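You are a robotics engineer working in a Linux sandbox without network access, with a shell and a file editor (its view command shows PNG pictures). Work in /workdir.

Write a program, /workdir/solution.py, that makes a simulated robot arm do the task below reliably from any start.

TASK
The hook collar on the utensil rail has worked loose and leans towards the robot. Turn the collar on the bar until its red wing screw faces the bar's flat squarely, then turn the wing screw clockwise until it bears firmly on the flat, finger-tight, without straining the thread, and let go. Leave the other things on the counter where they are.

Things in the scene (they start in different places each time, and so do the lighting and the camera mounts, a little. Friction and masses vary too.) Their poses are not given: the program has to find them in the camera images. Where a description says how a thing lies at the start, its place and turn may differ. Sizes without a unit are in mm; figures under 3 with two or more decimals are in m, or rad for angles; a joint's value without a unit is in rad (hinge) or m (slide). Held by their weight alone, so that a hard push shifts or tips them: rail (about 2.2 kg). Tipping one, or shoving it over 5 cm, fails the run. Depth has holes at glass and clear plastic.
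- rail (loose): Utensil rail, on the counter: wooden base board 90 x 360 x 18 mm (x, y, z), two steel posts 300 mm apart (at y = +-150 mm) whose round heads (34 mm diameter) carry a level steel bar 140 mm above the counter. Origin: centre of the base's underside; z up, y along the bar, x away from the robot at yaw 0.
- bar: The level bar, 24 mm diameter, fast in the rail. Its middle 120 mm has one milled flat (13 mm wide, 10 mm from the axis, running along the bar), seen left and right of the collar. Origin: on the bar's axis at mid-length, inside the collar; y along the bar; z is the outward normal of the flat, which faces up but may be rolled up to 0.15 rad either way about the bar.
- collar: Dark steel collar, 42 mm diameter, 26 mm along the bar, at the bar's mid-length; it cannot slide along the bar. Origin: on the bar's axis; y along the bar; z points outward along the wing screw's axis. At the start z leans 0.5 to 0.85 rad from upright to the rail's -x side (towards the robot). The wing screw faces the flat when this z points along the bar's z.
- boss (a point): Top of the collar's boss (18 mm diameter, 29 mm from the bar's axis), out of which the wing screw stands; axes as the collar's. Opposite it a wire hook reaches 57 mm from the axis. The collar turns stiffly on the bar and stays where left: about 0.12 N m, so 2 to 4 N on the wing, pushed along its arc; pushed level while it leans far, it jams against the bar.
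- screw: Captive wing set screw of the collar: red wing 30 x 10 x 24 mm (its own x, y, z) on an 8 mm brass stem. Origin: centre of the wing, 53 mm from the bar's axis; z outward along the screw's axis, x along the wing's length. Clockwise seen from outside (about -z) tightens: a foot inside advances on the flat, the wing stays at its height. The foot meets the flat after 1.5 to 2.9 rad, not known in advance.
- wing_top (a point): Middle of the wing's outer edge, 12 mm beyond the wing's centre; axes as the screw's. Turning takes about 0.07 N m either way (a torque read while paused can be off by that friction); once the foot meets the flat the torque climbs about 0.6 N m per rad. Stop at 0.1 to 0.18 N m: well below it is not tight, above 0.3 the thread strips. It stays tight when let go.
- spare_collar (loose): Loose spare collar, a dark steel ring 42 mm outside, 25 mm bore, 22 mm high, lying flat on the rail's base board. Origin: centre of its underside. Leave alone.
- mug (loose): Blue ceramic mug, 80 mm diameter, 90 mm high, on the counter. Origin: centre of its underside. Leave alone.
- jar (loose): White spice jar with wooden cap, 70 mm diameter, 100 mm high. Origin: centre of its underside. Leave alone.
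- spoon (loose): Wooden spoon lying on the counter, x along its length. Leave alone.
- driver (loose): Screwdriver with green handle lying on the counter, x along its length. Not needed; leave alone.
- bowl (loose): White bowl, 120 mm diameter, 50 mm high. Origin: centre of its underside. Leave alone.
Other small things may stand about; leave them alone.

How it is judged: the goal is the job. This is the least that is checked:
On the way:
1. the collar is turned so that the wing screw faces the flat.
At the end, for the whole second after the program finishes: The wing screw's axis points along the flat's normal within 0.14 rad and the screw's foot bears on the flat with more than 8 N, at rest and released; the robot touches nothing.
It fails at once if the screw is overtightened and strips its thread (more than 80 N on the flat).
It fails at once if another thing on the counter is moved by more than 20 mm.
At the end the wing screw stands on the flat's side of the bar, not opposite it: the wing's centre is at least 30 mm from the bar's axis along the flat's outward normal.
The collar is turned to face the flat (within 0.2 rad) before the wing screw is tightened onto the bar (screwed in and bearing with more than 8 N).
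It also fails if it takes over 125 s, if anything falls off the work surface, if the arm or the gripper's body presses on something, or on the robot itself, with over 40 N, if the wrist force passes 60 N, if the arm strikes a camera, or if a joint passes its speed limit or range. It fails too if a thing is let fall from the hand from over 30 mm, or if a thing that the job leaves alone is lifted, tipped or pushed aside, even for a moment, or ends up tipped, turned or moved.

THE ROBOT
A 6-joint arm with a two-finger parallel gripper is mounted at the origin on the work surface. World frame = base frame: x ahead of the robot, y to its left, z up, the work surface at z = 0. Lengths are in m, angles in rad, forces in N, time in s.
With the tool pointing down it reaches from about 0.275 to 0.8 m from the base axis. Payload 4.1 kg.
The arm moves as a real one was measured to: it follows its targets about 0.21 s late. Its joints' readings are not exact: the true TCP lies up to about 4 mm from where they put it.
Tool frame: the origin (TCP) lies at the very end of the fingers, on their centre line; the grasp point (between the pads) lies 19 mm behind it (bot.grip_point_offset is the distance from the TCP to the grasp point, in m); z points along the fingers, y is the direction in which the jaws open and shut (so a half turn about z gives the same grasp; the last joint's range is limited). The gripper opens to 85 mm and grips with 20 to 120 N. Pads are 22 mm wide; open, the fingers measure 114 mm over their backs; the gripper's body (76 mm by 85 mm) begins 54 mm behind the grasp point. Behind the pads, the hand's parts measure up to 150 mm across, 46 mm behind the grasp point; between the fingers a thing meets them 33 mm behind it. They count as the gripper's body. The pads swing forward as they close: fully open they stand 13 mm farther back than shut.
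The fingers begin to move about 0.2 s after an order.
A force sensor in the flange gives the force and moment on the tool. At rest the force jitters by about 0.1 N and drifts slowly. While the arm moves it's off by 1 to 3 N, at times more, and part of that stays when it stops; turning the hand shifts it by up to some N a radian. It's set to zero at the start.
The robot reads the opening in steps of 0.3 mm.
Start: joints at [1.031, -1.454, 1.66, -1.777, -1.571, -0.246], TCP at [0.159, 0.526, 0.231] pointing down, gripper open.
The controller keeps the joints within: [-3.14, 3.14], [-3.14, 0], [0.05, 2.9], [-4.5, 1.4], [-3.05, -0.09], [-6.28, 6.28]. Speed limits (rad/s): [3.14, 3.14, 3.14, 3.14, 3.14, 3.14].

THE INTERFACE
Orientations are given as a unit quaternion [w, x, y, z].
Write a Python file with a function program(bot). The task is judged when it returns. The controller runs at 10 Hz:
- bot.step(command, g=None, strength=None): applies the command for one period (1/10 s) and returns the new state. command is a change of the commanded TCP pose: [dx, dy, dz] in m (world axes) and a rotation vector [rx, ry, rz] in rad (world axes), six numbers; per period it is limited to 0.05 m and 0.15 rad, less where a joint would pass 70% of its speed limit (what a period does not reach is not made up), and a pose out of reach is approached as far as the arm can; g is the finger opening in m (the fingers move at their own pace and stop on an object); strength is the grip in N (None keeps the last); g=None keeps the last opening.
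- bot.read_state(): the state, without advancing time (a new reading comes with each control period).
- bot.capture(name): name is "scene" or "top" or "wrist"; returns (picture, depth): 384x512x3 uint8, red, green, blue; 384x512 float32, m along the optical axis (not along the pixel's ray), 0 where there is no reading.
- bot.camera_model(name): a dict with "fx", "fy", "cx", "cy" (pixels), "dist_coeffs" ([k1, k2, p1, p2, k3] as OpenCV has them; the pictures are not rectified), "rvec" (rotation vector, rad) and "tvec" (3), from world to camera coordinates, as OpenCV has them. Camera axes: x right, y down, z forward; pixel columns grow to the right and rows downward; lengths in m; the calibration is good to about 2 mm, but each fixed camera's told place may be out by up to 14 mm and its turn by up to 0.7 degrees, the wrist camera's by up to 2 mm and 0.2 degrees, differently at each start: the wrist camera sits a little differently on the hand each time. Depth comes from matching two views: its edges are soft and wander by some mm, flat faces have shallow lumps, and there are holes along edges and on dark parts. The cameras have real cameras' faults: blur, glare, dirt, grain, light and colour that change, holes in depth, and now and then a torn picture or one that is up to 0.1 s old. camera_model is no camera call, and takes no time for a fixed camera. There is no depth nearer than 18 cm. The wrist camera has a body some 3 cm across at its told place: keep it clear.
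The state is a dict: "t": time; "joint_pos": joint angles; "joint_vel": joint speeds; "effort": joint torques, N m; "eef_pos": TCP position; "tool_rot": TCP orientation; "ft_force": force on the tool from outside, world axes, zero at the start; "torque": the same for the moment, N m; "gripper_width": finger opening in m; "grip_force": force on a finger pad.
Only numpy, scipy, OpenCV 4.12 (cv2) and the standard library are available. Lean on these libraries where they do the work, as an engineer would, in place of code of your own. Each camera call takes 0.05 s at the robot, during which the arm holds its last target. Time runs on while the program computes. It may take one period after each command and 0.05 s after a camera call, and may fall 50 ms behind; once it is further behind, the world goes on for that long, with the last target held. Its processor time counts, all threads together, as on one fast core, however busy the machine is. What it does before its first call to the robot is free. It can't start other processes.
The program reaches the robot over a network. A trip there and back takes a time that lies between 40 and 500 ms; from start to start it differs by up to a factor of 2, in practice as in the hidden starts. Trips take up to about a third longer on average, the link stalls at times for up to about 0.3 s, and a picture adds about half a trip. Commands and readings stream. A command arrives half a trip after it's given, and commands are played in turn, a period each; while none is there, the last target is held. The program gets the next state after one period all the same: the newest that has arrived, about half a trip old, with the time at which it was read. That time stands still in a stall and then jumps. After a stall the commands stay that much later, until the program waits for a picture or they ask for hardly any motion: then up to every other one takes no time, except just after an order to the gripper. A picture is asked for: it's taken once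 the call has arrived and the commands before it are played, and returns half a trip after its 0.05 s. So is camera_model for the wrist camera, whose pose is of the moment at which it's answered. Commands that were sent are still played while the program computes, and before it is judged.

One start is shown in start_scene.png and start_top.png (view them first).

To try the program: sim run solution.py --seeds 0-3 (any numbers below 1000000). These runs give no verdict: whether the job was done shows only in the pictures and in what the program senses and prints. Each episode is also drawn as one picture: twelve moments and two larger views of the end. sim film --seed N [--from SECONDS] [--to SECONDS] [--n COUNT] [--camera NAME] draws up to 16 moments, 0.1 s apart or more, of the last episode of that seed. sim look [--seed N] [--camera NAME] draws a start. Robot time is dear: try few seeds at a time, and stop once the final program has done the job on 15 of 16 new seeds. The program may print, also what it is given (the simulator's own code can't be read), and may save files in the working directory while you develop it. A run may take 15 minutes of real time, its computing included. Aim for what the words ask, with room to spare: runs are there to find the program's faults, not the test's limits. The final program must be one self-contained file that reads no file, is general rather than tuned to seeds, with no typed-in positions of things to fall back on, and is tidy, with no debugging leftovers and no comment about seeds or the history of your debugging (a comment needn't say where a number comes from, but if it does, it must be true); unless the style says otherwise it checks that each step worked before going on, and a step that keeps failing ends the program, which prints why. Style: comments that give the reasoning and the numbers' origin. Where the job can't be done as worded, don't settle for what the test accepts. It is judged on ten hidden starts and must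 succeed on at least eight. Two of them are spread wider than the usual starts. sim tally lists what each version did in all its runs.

View /workdir/start_scene.png

View /workdir/start_top.png

```bash
cd /workdir; ls -la; sim --help; sim run --help; sim film --help; sim look --help; nproc; python3 -c "import numpy, scipy, cv2; print(numpy.__version__, scipy.__version__, cv2.__version__)"; python3 -c "import matplotlib"
```

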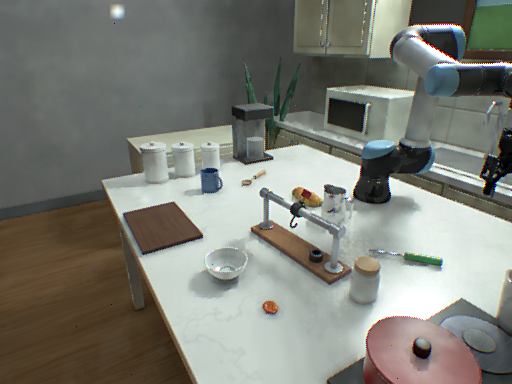

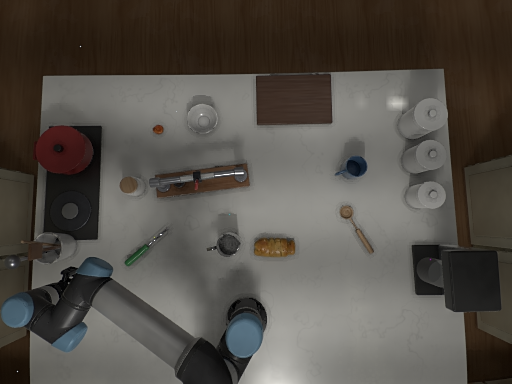

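```text
total 436
drwxr-xr-x  3 agent agent   4096 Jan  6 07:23 .
drwxr-xr-x 23 root  root    4096 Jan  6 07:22 ..
drwxr-xr-x  2 agent agent   4096 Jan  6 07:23 pics
-rw-r--r--  1 agent agent 250301 Jan  1  1970 start_scene.png
-rw-r--r--  1 agent agent 179417 Jan  1  1970 start_top.png
usage: sim [-h] {run,look,film,tally} ...

positional arguments:
  {run,look,film,tally}

options:
  -h, --help            show this help message and exit
usage: sim run [-h] [--seeds SEEDS] [--film] program

positional arguments:
  program

options:
  -h, --help     show this help message and exit
  --seeds SEEDS
  --film
usage: sim film [-h] [--seed SEED] [--from START] [--to STOP] [--n N]
                [--camera CAMERA]

options:
  -h, --help       show this help message and exit
  --seed SEED
  --from START
  --to STOP
  --n N
  --camera CAMERA
usage: sim look [-h] [--seed SEED] [--camera CAMERA]

options:
  -h, --help       show this help message and exit
  --seed SEED
  --camera CAMERA
4
2.3.5 1.16.1 4.12.0
Traceback (most recent call last):
  File "<string>", line 1, in <module>
    import matplotlib
ModuleNotFoundError: No module named 'matplotlib'
```

```bash
cd /workdir; sim look --seed 1; sim look --seed 1 --camera wrist; sim look --seed 2 --camera top; ls pics; sim tally
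```

```bash
cd /workdir; mkdir -p dev; cat > dev/probe0.py <<'E'
import numpy as np, pickle, time
def program(bot):
    s=bot.read_state(); print(s); print(bot.grip_point_offset); print([a for a in dir(bot) if not a.startswith('_')])
    out={'s':s}
    for n in ['top','scene','wrist']:
        out[n]=(bot.capture(n),bot.camera_model(n)); print(n,out[n][1], bot.read_state()['t'])
    pickle.dump(out,open('/workdir/dev/p0_%d.pkl'%(int(time.time()*1000)%100000000),'wb'))
E
sim run dev/probe0.py --seeds 0-3; ls dev pics
```

```text
picture: /workdir/pics/look_1.png
picture: /workdir/pics/look_2.png
picture: /workdir/pics/look_3.png
look_1.png
look_2.png
look_3.png
no runs yet
```

```text
seed 0: ran (3.3 s)
  peaks (forces smoothed over 0.04 s; joint_speed as a share of its limit): {'wrist_N': 0.02, 'joint_speed': 0.0}
  printed:
    {'t': 0.0, 'joint_pos': array([ 1.030896, -1.4535  ,  1.660008, -1.777296, -1.5708  , -0.246108]), 'joint_vel': array([ 0.0012485 , -0.00059371, -0.0022435 , -0.00137498, -0.00220493,
           -0.00030734]), 'effort': array([ 1.31110595e-02, -2.78473417e+01, -2.26842361e+01, -2.53681847e+00,
           -6.42811913e-03,  6.99643711e-03]), 'eef_pos': array([0.15925843, 0.52641616, 0.23130186]), 'tool_rot': array([ 3.28910351e-06,  8.02989456e-01,  5.95993232e-01, -3.14464391e-06]), 'ft_force': array([0., 0., 0.]), 'torque': array([-3.53822738e-05, -4.97839896e-04,  3.01148531e-04]), 'grip_force': 0.0, 'gripper_width': 0.085446}
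    0.0187
    ['IKError', 'camera_model', 'capture', 'grip_point_offset', 'read_state', 'step']
    top {'fx': 383.36, 'fy': 383.36, 'cx': 257.02, 'cy': 168.45999999999998, 'dist_coeffs': array([ 0.16, -0.22,  0.  ,  0.  ,  0.  ]), 'rvec': array([ 2.14227379, -2.17026373,  0.13893562]), 'tvec': array([-0.04284247,  0.56332429,  1.45093593])} 0.4
    scene {'fx': 340.456, 'fy': 340.456, 'cx': 255.608, 'cy': 191.636, 'dist_coeffs': array([0., 0., 0., 0., 0.]), 'rvec': array([ 0.63032067,  2.33184052, -1.49649602]), 'tvec': array([0.46893169, 0.02197672, 1.43923223])} 0.9583
    wrist {'fx': 311.91200000000003, 'fy': 311.576, 'cx': 257.7, 'cy': 191.044, 'dist_coeffs': array([-5.504e-02,  6.295e-02, -9.800e-04,  9.000e-05, -2.065e-02]), 'rvec': array([-2.78307477,  0.41286324,  0.07018165]), 'tvec': array([-0.01331984,  0.47815984,  0.55952165])} 1.8333
seed 1: ran (3.13 s)
  peaks (forces smoothed over 0.04 s; joint_speed as a share of its limit): {'wrist_N': 0.02, 'joint_speed': 0.0}
  printed:
    {'t': 0.0, 'joint_pos': array([ 1.030896, -1.4535  ,  1.659996, -1.777308, -1.5708  , -0.246096]), 'joint_vel': array([-0.00044   ,  0.00059656, -0.00188337, -0.00046039,  0.00249363,
            0.00182316]), 'effort': array([ 1.68948813e-02, -2.78702225e+01, -2.26756001e+01, -2.53422720e+00,
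            1.28533946e-02,  1.62657657e-02]), 'eef_pos': array([0.1592623 , 0.52642262, 0.23130886]), 'tool_rot': array([-1.29976282e-06,  8.02993032e-01,  5.95988414e-01,  7.94330316e-06]), 'ft_force': array([0., 0., 0.]), 'torque': array([0.00577025, 0.00384661, 0.00217429]), 'grip_force': 0.0, 'gripper_width': 0.085446}
    0.0187
    ['IKError', 'camera_model', 'capture', 'grip_point_offset', 'read_state', 'step']
    top {'fx': 383.36, 'fy': 383.36, 'cx': 257.02, 'cy': 168.45999999999998, 'dist_coeffs': array([ 0.16, -0.22,  0.  ,  0.  ,  0.  ]), 'rvec': array([ 2.12558256, -2.16936576,  0.13667017]), 'tvec': array([-0.01184507,  0.54963618,  1.46491109])} 0.3583
    scene {'fx': 340.456, 'fy': 340.456, 'cx': 255.608, 'cy': 191.636, 'dist_coeffs': array([0., 0., 0., 0., 0.]), 'rvec': array([ 0.64512318,  2.31183565, -1.51290479]), 'tvec': array([0.47317665, 0.00274952, 1.41228373])} 0.8583
    wrist {'fx': 311.91200000000003, 'fy': 311.576, 'cx': 257.7, 'cy': 191.044, 'dist_coeffs': array([-5.504e-02,  6.295e-02, -9.800e-04,  9.000e-05, -2.065e-02]), 'rvec': array([-2.78307499,  0.41286311,  0.07018145]), 'tvec': array([-0.0133197 ,  0.47815964,  0.55952292])} 1.675
seed 2: ran (2.9 s)
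  peaks (forces smoothed over 0.04 s; joint_speed as a share of its limit): {'wrist_N': 0.02, 'joint_speed': 0.0}
  printed:
    {'t': 0.0, 'joint_pos': array([ 1.030908, -1.4535  ,  1.660008, -1.777296, -1.5708  , -0.246096]), 'joint_vel': array([-0.00074449, -0.00092792,  0.0017544 ,  0.00052221,  0.00131051,
           -0.00210274]), 'effort': array([ 1.31737424e-02, -2.78856032e+01, -2.26849180e+01, -2.53716632e+00,
           -4.84484819e-03, -1.25519873e-02]), 'eef_pos': array([0.15925211, 0.52641808, 0.23130186]), 'tool_rot': array([ 3.28914125e-06,  8.02989456e-01,  5.95993232e-01, -3.14460444e-06]), 'ft_force': array([0., 0., 0.]), 'torque': array([-8.85798456e-05,  8.38290893e-04,  6.32149673e-04]), 'grip_force': 0.0, 'gripper_width': 0.085446}
    0.0187
    ['IKError', 'camera_model', 'capture', 'grip_point_offset', 'read_state', 'step']
    top {'fx': 383.36, 'fy': 383.36, 'cx': 257.02, 'cy': 168.45999999999998, 'dist_coeffs': array([ 0.16, -0.22,  0.  ,  0.  ,  0.  ]), 'rvec': array([ 2.1758892 , -2.1443514 ,  0.16754414]), 'tvec': array([-0.05618284,  0.56910829,  1.47555415])} 0.3083
    scene {'fx': 340.456, 'fy': 340.456, 'cx': 255.608, 'cy': 191.636, 'dist_coeffs': array([0., 0., 0., 0., 0.]), 'rvec': array([ 0.66536563,  2.33148966, -1.52821057]), 'tvec': array([ 0.49161653, -0.00922503,  1.44293596])} 0.7583
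    wrist {'fx': 311.91200000000003, 'fy': 311.576, 'cx': 257.7, 'cy': 191.044, 'dist_coeffs': array([-5.504e-02,  6.295e-02, -9.800e-04,  9.000e-05, -2.065e-02]), 'rvec': array([-2.78307483,  0.41286324,  0.07018154]), 'tvec': array([-0.01331909,  0.47815751,  0.55952393])} 1.4667
seed 3: ran (2.62 s)
  peaks (forces smoothed over 0.04 s; joint_speed as a share of its limit): {'wrist_N': 0.02, 'joint_speed': 0.0}
  printed:
    {'t': 0.0, 'joint_pos': array([ 1.030908, -1.4535  ,  1.659996, -1.777296, -1.570788, -0.246096]), 'joint_vel': array([-0.0011466 ,  0.00138611,  0.0004689 ,  0.00100825, -0.00065136,
           -0.00152934]), 'effort': array([-1.43026996e-03, -2.79114442e+01, -2.26888490e+01, -2.51759055e+00,
            3.38902396e-03, -2.48531932e-03]), 'eef_pos': array([0.15925148, 0.5264234 , 0.23130766]), 'tool_rot': array([-4.54928452e-06,  8.02989456e-01,  5.95993232e-01,  1.04869598e-07]), 'ft_force': array([0., 0., 0.]), 'torque': array([-0.0045426 ,  0.0007115 ,  0.00346293]), 'grip_force': 0.0, 'gripper_width': 0.085446}
    0.0187
    ['IKError', 'camera_model', 'capture', 'grip_point_offset', 'read_state', 'step']
    top {'fx': 383.36, 'fy': 383.36, 'cx': 257.02, 'cy': 168.45999999999998, 'dist_coeffs': array([ 0.16, -0.22,  0.  ,  0.  ,  0.  ]), 'rvec': array([ 2.19107643, -2.14004136,  0.11302022]), 'tvec': array([-0.04392392,  0.53755917,  1.49027156])} 0.25
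    scene {'fx': 340.456, 'fy': 340.456, 'cx': 255.608, 'cy': 191.636, 'dist_coeffs': array([0., 0., 0., 0., 0.]), 'rvec': array([ 0.65134418,  2.32698083, -1.52461947]), 'tvec': array([0.49685461, 0.00653862, 1.43496007])} 0.625
    wrist {'fx': 311.91200000000003, 'fy': 311.576, 'cx': 257.7, 'cy': 191.044, 'dist_coeffs': array([-5.504e-02,  6.295e-02, -9.800e-04,  9.000e-05, -2.065e-02]), 'rvec': array([-2.7830749 ,  0.41286335,  0.07018154]), 'tvec': array([-0.01331961,  0.47815918,  0.5595223 ])} 1.2167
4 run
dev:
p0_20245982.pkl
p0_20247054.pkl
p0_20249261.pkl
p0_20250581.pkl
probe0.py

pics:
look_1.png
look_2.png
look_3.png
```

```bash
cd /workdir; cat > dev/v0.py <<'E'
import pickle,glob,cv2,numpy as np
from scipy.spatial.transform import Rotation as R
rows=[]
for f in sorted(glob.glob('dev/p0_*.pkl')):
    o=pickle.load(open(f,'rb'))
    (im,d),m=o['top']
    dv=cv2.applyColorMap(np.clip((1.55-d)/0.3*255,0,255).astype(np.uint8),cv2.COLORMAP_JET); dv[d==0]=0
    (im2,d2),m2=o['scene']
    rows.append(np.hstack([im[:,:,::-1],dv,im2[:,:,::-1]]))
    s=o['s']; m=o['wrist'][1]
    Rc=R.from_rotvec(m['rvec']).inv(); pc=-Rc.apply(m['tvec'])
    Rt=R.from_quat(s['tool_rot'],scalar_first=True)
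    print(Rt.inv().apply(pc-s['eef_pos']),(Rt.inv()*Rc).as_matrix().round(4))
    for n in ['top','scene']:
        m=o[n][1];Rc=R.from_rotvec(m['rvec']).inv(); print(n,-Rc.apply(m['tvec']))
cv2.imwrite('dev/a.png',np.vstack(rows))
E
python3 dev/v0.py
```

View /workdir/dev/a.png

View /workdir/pics/look_2.png

```text
[ 0.08402225  0.01422659 -0.14248685] [[-9.000e-04 -9.457e-01 -3.249e-01]
 [ 1.000e+00 -6.000e-04 -1.100e-03]
 [ 9.000e-04 -3.249e-01  9.457e-01]]
top [ 0.36507968 -0.02007975  1.53967998]
scene [1.09307027 0.8866224  0.58560584]
[ 0.08402007  0.01421851 -0.14247626] [[-9.000e-04 -9.457e-01 -3.249e-01]
 [ 1.000e+00 -6.000e-04 -1.100e-03]
 [ 9.000e-04 -3.249e-01  9.457e-01]]
top [ 0.34663715 -0.03320921  1.52543259]
scene [1.08257987 0.85494266 0.56173207]
[ 0.08402042  0.01422806 -0.14247792] [[-9.000e-04 -9.457e-01 -3.249e-01]
 [ 1.000e+00 -6.000e-04 -1.100e-03]
 [ 9.000e-04 -3.249e-01  9.457e-01]]
top [ 0.37717852 -0.03637996  1.53890265]
scene [1.09489718 0.87298841 0.58745985]
[ 0.08402373  0.01422077 -0.1424839 ] [[-9.000e-04 -9.457e-01 -3.249e-01]
 [ 1.000e+00 -6.000e-04 -1.100e-03]
 [ 9.000e-04 -3.249e-01  9.457e-01]]
top [ 0.37403738 -0.04680163  1.51072515]
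scene [1.07632553 0.87401964 0.60776833]
```

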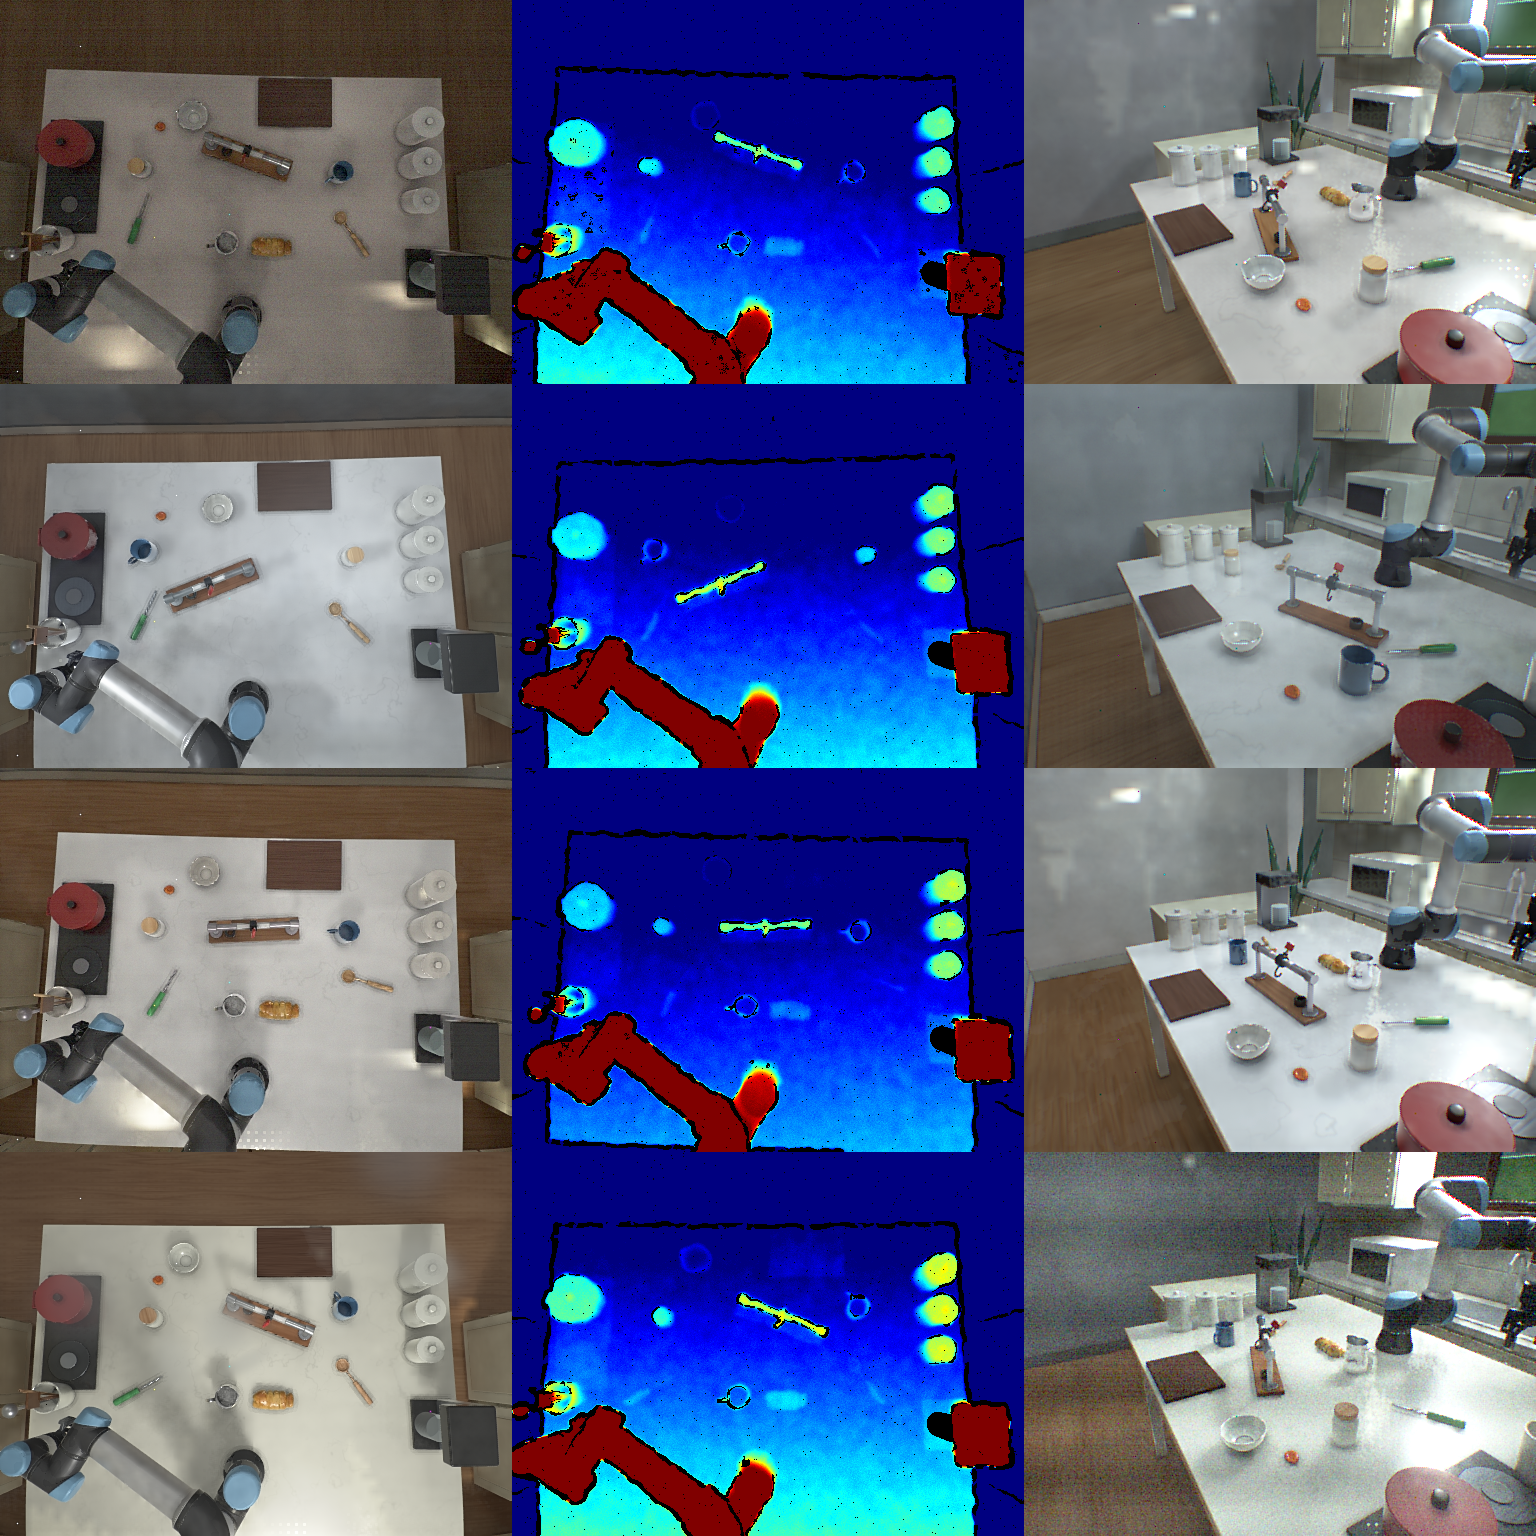

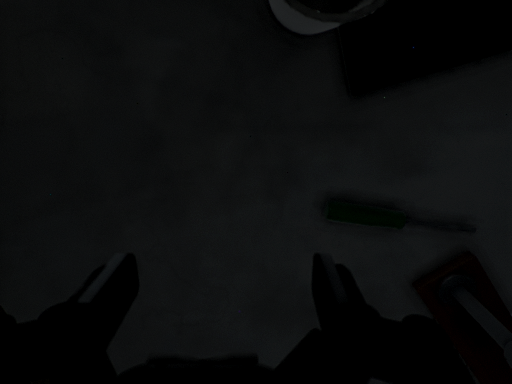

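```bash
cd /workdir; cat > dev/base.py <<'E'
import numpy as np, cv2, pickle
from scipy.spatial.transform import Rotation as R
from scipy import ndimage
def cam_pose(m):
    Rc=R.from_rotvec(m['rvec']).inv(); return Rc,-Rc.apply(m['tvec'])
def Kof(m): return np.array([[m['fx'],0,m['cx']],[0,m['fy'],m['cy']],[0,0,1.]])
def cloud(d,m):
    v,u=np.nonzero(d>0)
    xy=cv2.undistortPoints(np.c_[u,v].astype(np.float32)[:,None],Kof(m),np.asarray(m['dist_coeffs']))[:,0]
    Rc,pc=cam_pose(m); P=np.full(d.shape+(3,),np.nan)
    P[v,u]=Rc.apply(np.c_[xy,np.ones(len(u))]*d[v,u][:,None])+pc
    return P
def find_bar(d,m):
    P=cloud(d,m); z=P[...,2]
    lab,n=ndimage.label((z>0.11)&(z<0.23),np.ones((3,3)))
    best=[]
    for i in range(1,n+1):
        p=P[lab==i]
        if len(p)<150: continue
        c=p[:,:2].mean(0); w,V=np.linalg.eigh(np.cov(p[:,:2].T)); a=V[:,1]*np.sign(V[1,1])
        s=(p[:,:2]-c)@a; lo,hi=np.percentile(s,[1,99])
        best.append((abs(hi-lo-0.33)+np.sqrt(w[0]),c+a*(lo+hi)/2,a,hi-lo,np.sqrt(w[0]),np.median(p[:,2])))
    best.sort(key=lambda b:b[0]); return best[0]
class Arm:
    def __init__(s,bot):
        s.bot=bot; s.s=bot.read_state(); s.p=s.s['eef_pos'].copy(); s.R=R.from_quat(s.s['tool_rot'],scalar_first=True); s.log=[]
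    def to(s,p,Rn,g=None,strength=None):
        s.s=s.bot.step(np.r_[p-s.p,(Rn*s.R.inv()).as_rotvec()],g,strength); s.p=np.array(p); s.R=Rn
        s.log.append((s.s,s.p,s.R.as_quat(),g))
    def move(s,p,Rn,v=0.25,w=0.8,g=None):
        p0,R0=s.p.copy(),s.R; rv=(Rn*R0.inv()).as_rotvec()
        n=max(3,int(np.ceil(15*max(np.linalg.norm(p-p0)/v,np.linalg.norm(rv)/w))))
        for i in range(1,n+1):
            t=i/n; t=t*t*(3-2*t); s.to(p0+t*(p-p0),R.from_rotvec(rv*t)*R0,g)
    def hold(s,n,g=None,strength=None):
        for i in range(n): s.to(s.p,s.R,g,strength)
E
cat > dev/probe1_body.py <<'E'
def program(bot):
    A=Arm(bot)
    im,d=bot.capture('top'); m=bot.camera_model('top')
    b=find_bar(d,m); print(b)
    c=np.r_[b[1],0.14]; ey=np.r_[b[2],0]; ez=np.array([0,0,1.]); ex=np.cross(ey,ez)
    mw=bot.camera_model('wrist'); Rc,pc=cam_pose(mw)
    Rtc=A.R.inv()*Rc; ptc=A.R.inv().apply(pc-A.p)
    out={'bar':b,'views':[],'top':(im,d,m)}
    A.move(A.p+[0,0,0.1],A.R)
    def tool(lean,spin):
        z=-(ez*np.cos(lean)-ex*np.sin(lean)); y=-ey; x=np.cross(y,z)
        return R.from_matrix(np.c_[x,y,z])*R.from_rotvec([0,0,spin])
    for lean,spin,dist,off in [(0,0,0.28,0),(0,0,0.24,0),(0.33,0,0.25,0),(0.65,0,0.25,0),(0.0,1.57,0.25,0),(0,3.0,0.26,0)]:
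        Rt=tool(lean,spin); Rc=Rt*Rtc
        pc=c-Rc.apply([0,0,dist]); p=pc-Rt.apply(ptc)
        A.move(p,Rt); A.hold(5)
        im,d=bot.capture('wrist'); m=bot.camera_model('wrist'); A.hold(1)
        print(A.s['t'],A.s['eef_pos']-A.p,A.s['joint_pos'].round(2),A.s['ft_force'].round(2),A.s['torque'].round(3))
        out['views'].append((im,d,m,A.s))
    out['log']=A.log
    pickle.dump(out,open('/workdir/dev/p1_%d_%d.pkl'%(c[0]*1000,c[1]*1000),'wb'))
E
cat dev/base.py dev/probe1_body.py > dev/probe1.py; python3 - <<'E'
import sys,glob; sys.path.insert(0,'dev')
from base import *
for f in sorted(glob.glob('dev/p0*')):
    o=pickle.load(open(f,'rb')); print(find_bar(o['top'][0][1],o['top'][1]))
print(R.from_quat(o['s']['tool_rot'],scalar_first=True).as_matrix())
E
```

```text
(np.float64(0.008488770176574687), array([ 0.62153051, -0.00393176]), array([0.32006094, 0.94739696]), np.float64(0.3298069918042522), np.float64(0.008295761980826885), np.float64(0.15307705634293478))
(np.float64(0.014742573588822645), array([0.43068699, 0.15501448]), array([-0.36137478,  0.93242065]), np.float64(0.3229948012243059), np.float64(0.007737374813128534), np.float64(0.1374449161655864))
(np.float64(0.01902171931489317), array([ 0.56619868, -0.01368301]), array([-0.06339334,  0.99798862]), np.float64(0.3197147196214074), np.float64(0.00873643893630056), np.float64(0.14633955271421217))
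(np.float64(0.013450756746363833), array([ 0.56992682, -0.09511172]), array([0.38521562, 0.9228266 ]), np.float64(0.3262485289276664), np.float64(0.009699285674030243), np.float64(0.1460797271392178))
[[ 2.89584134e-01  9.57152563e-01 -1.12966494e-06]
 [ 9.57152563e-01 -2.89584134e-01 -9.03060386e-06]
 [-8.97079868e-06  1.53385790e-06 -1.00000000e+00]]
```

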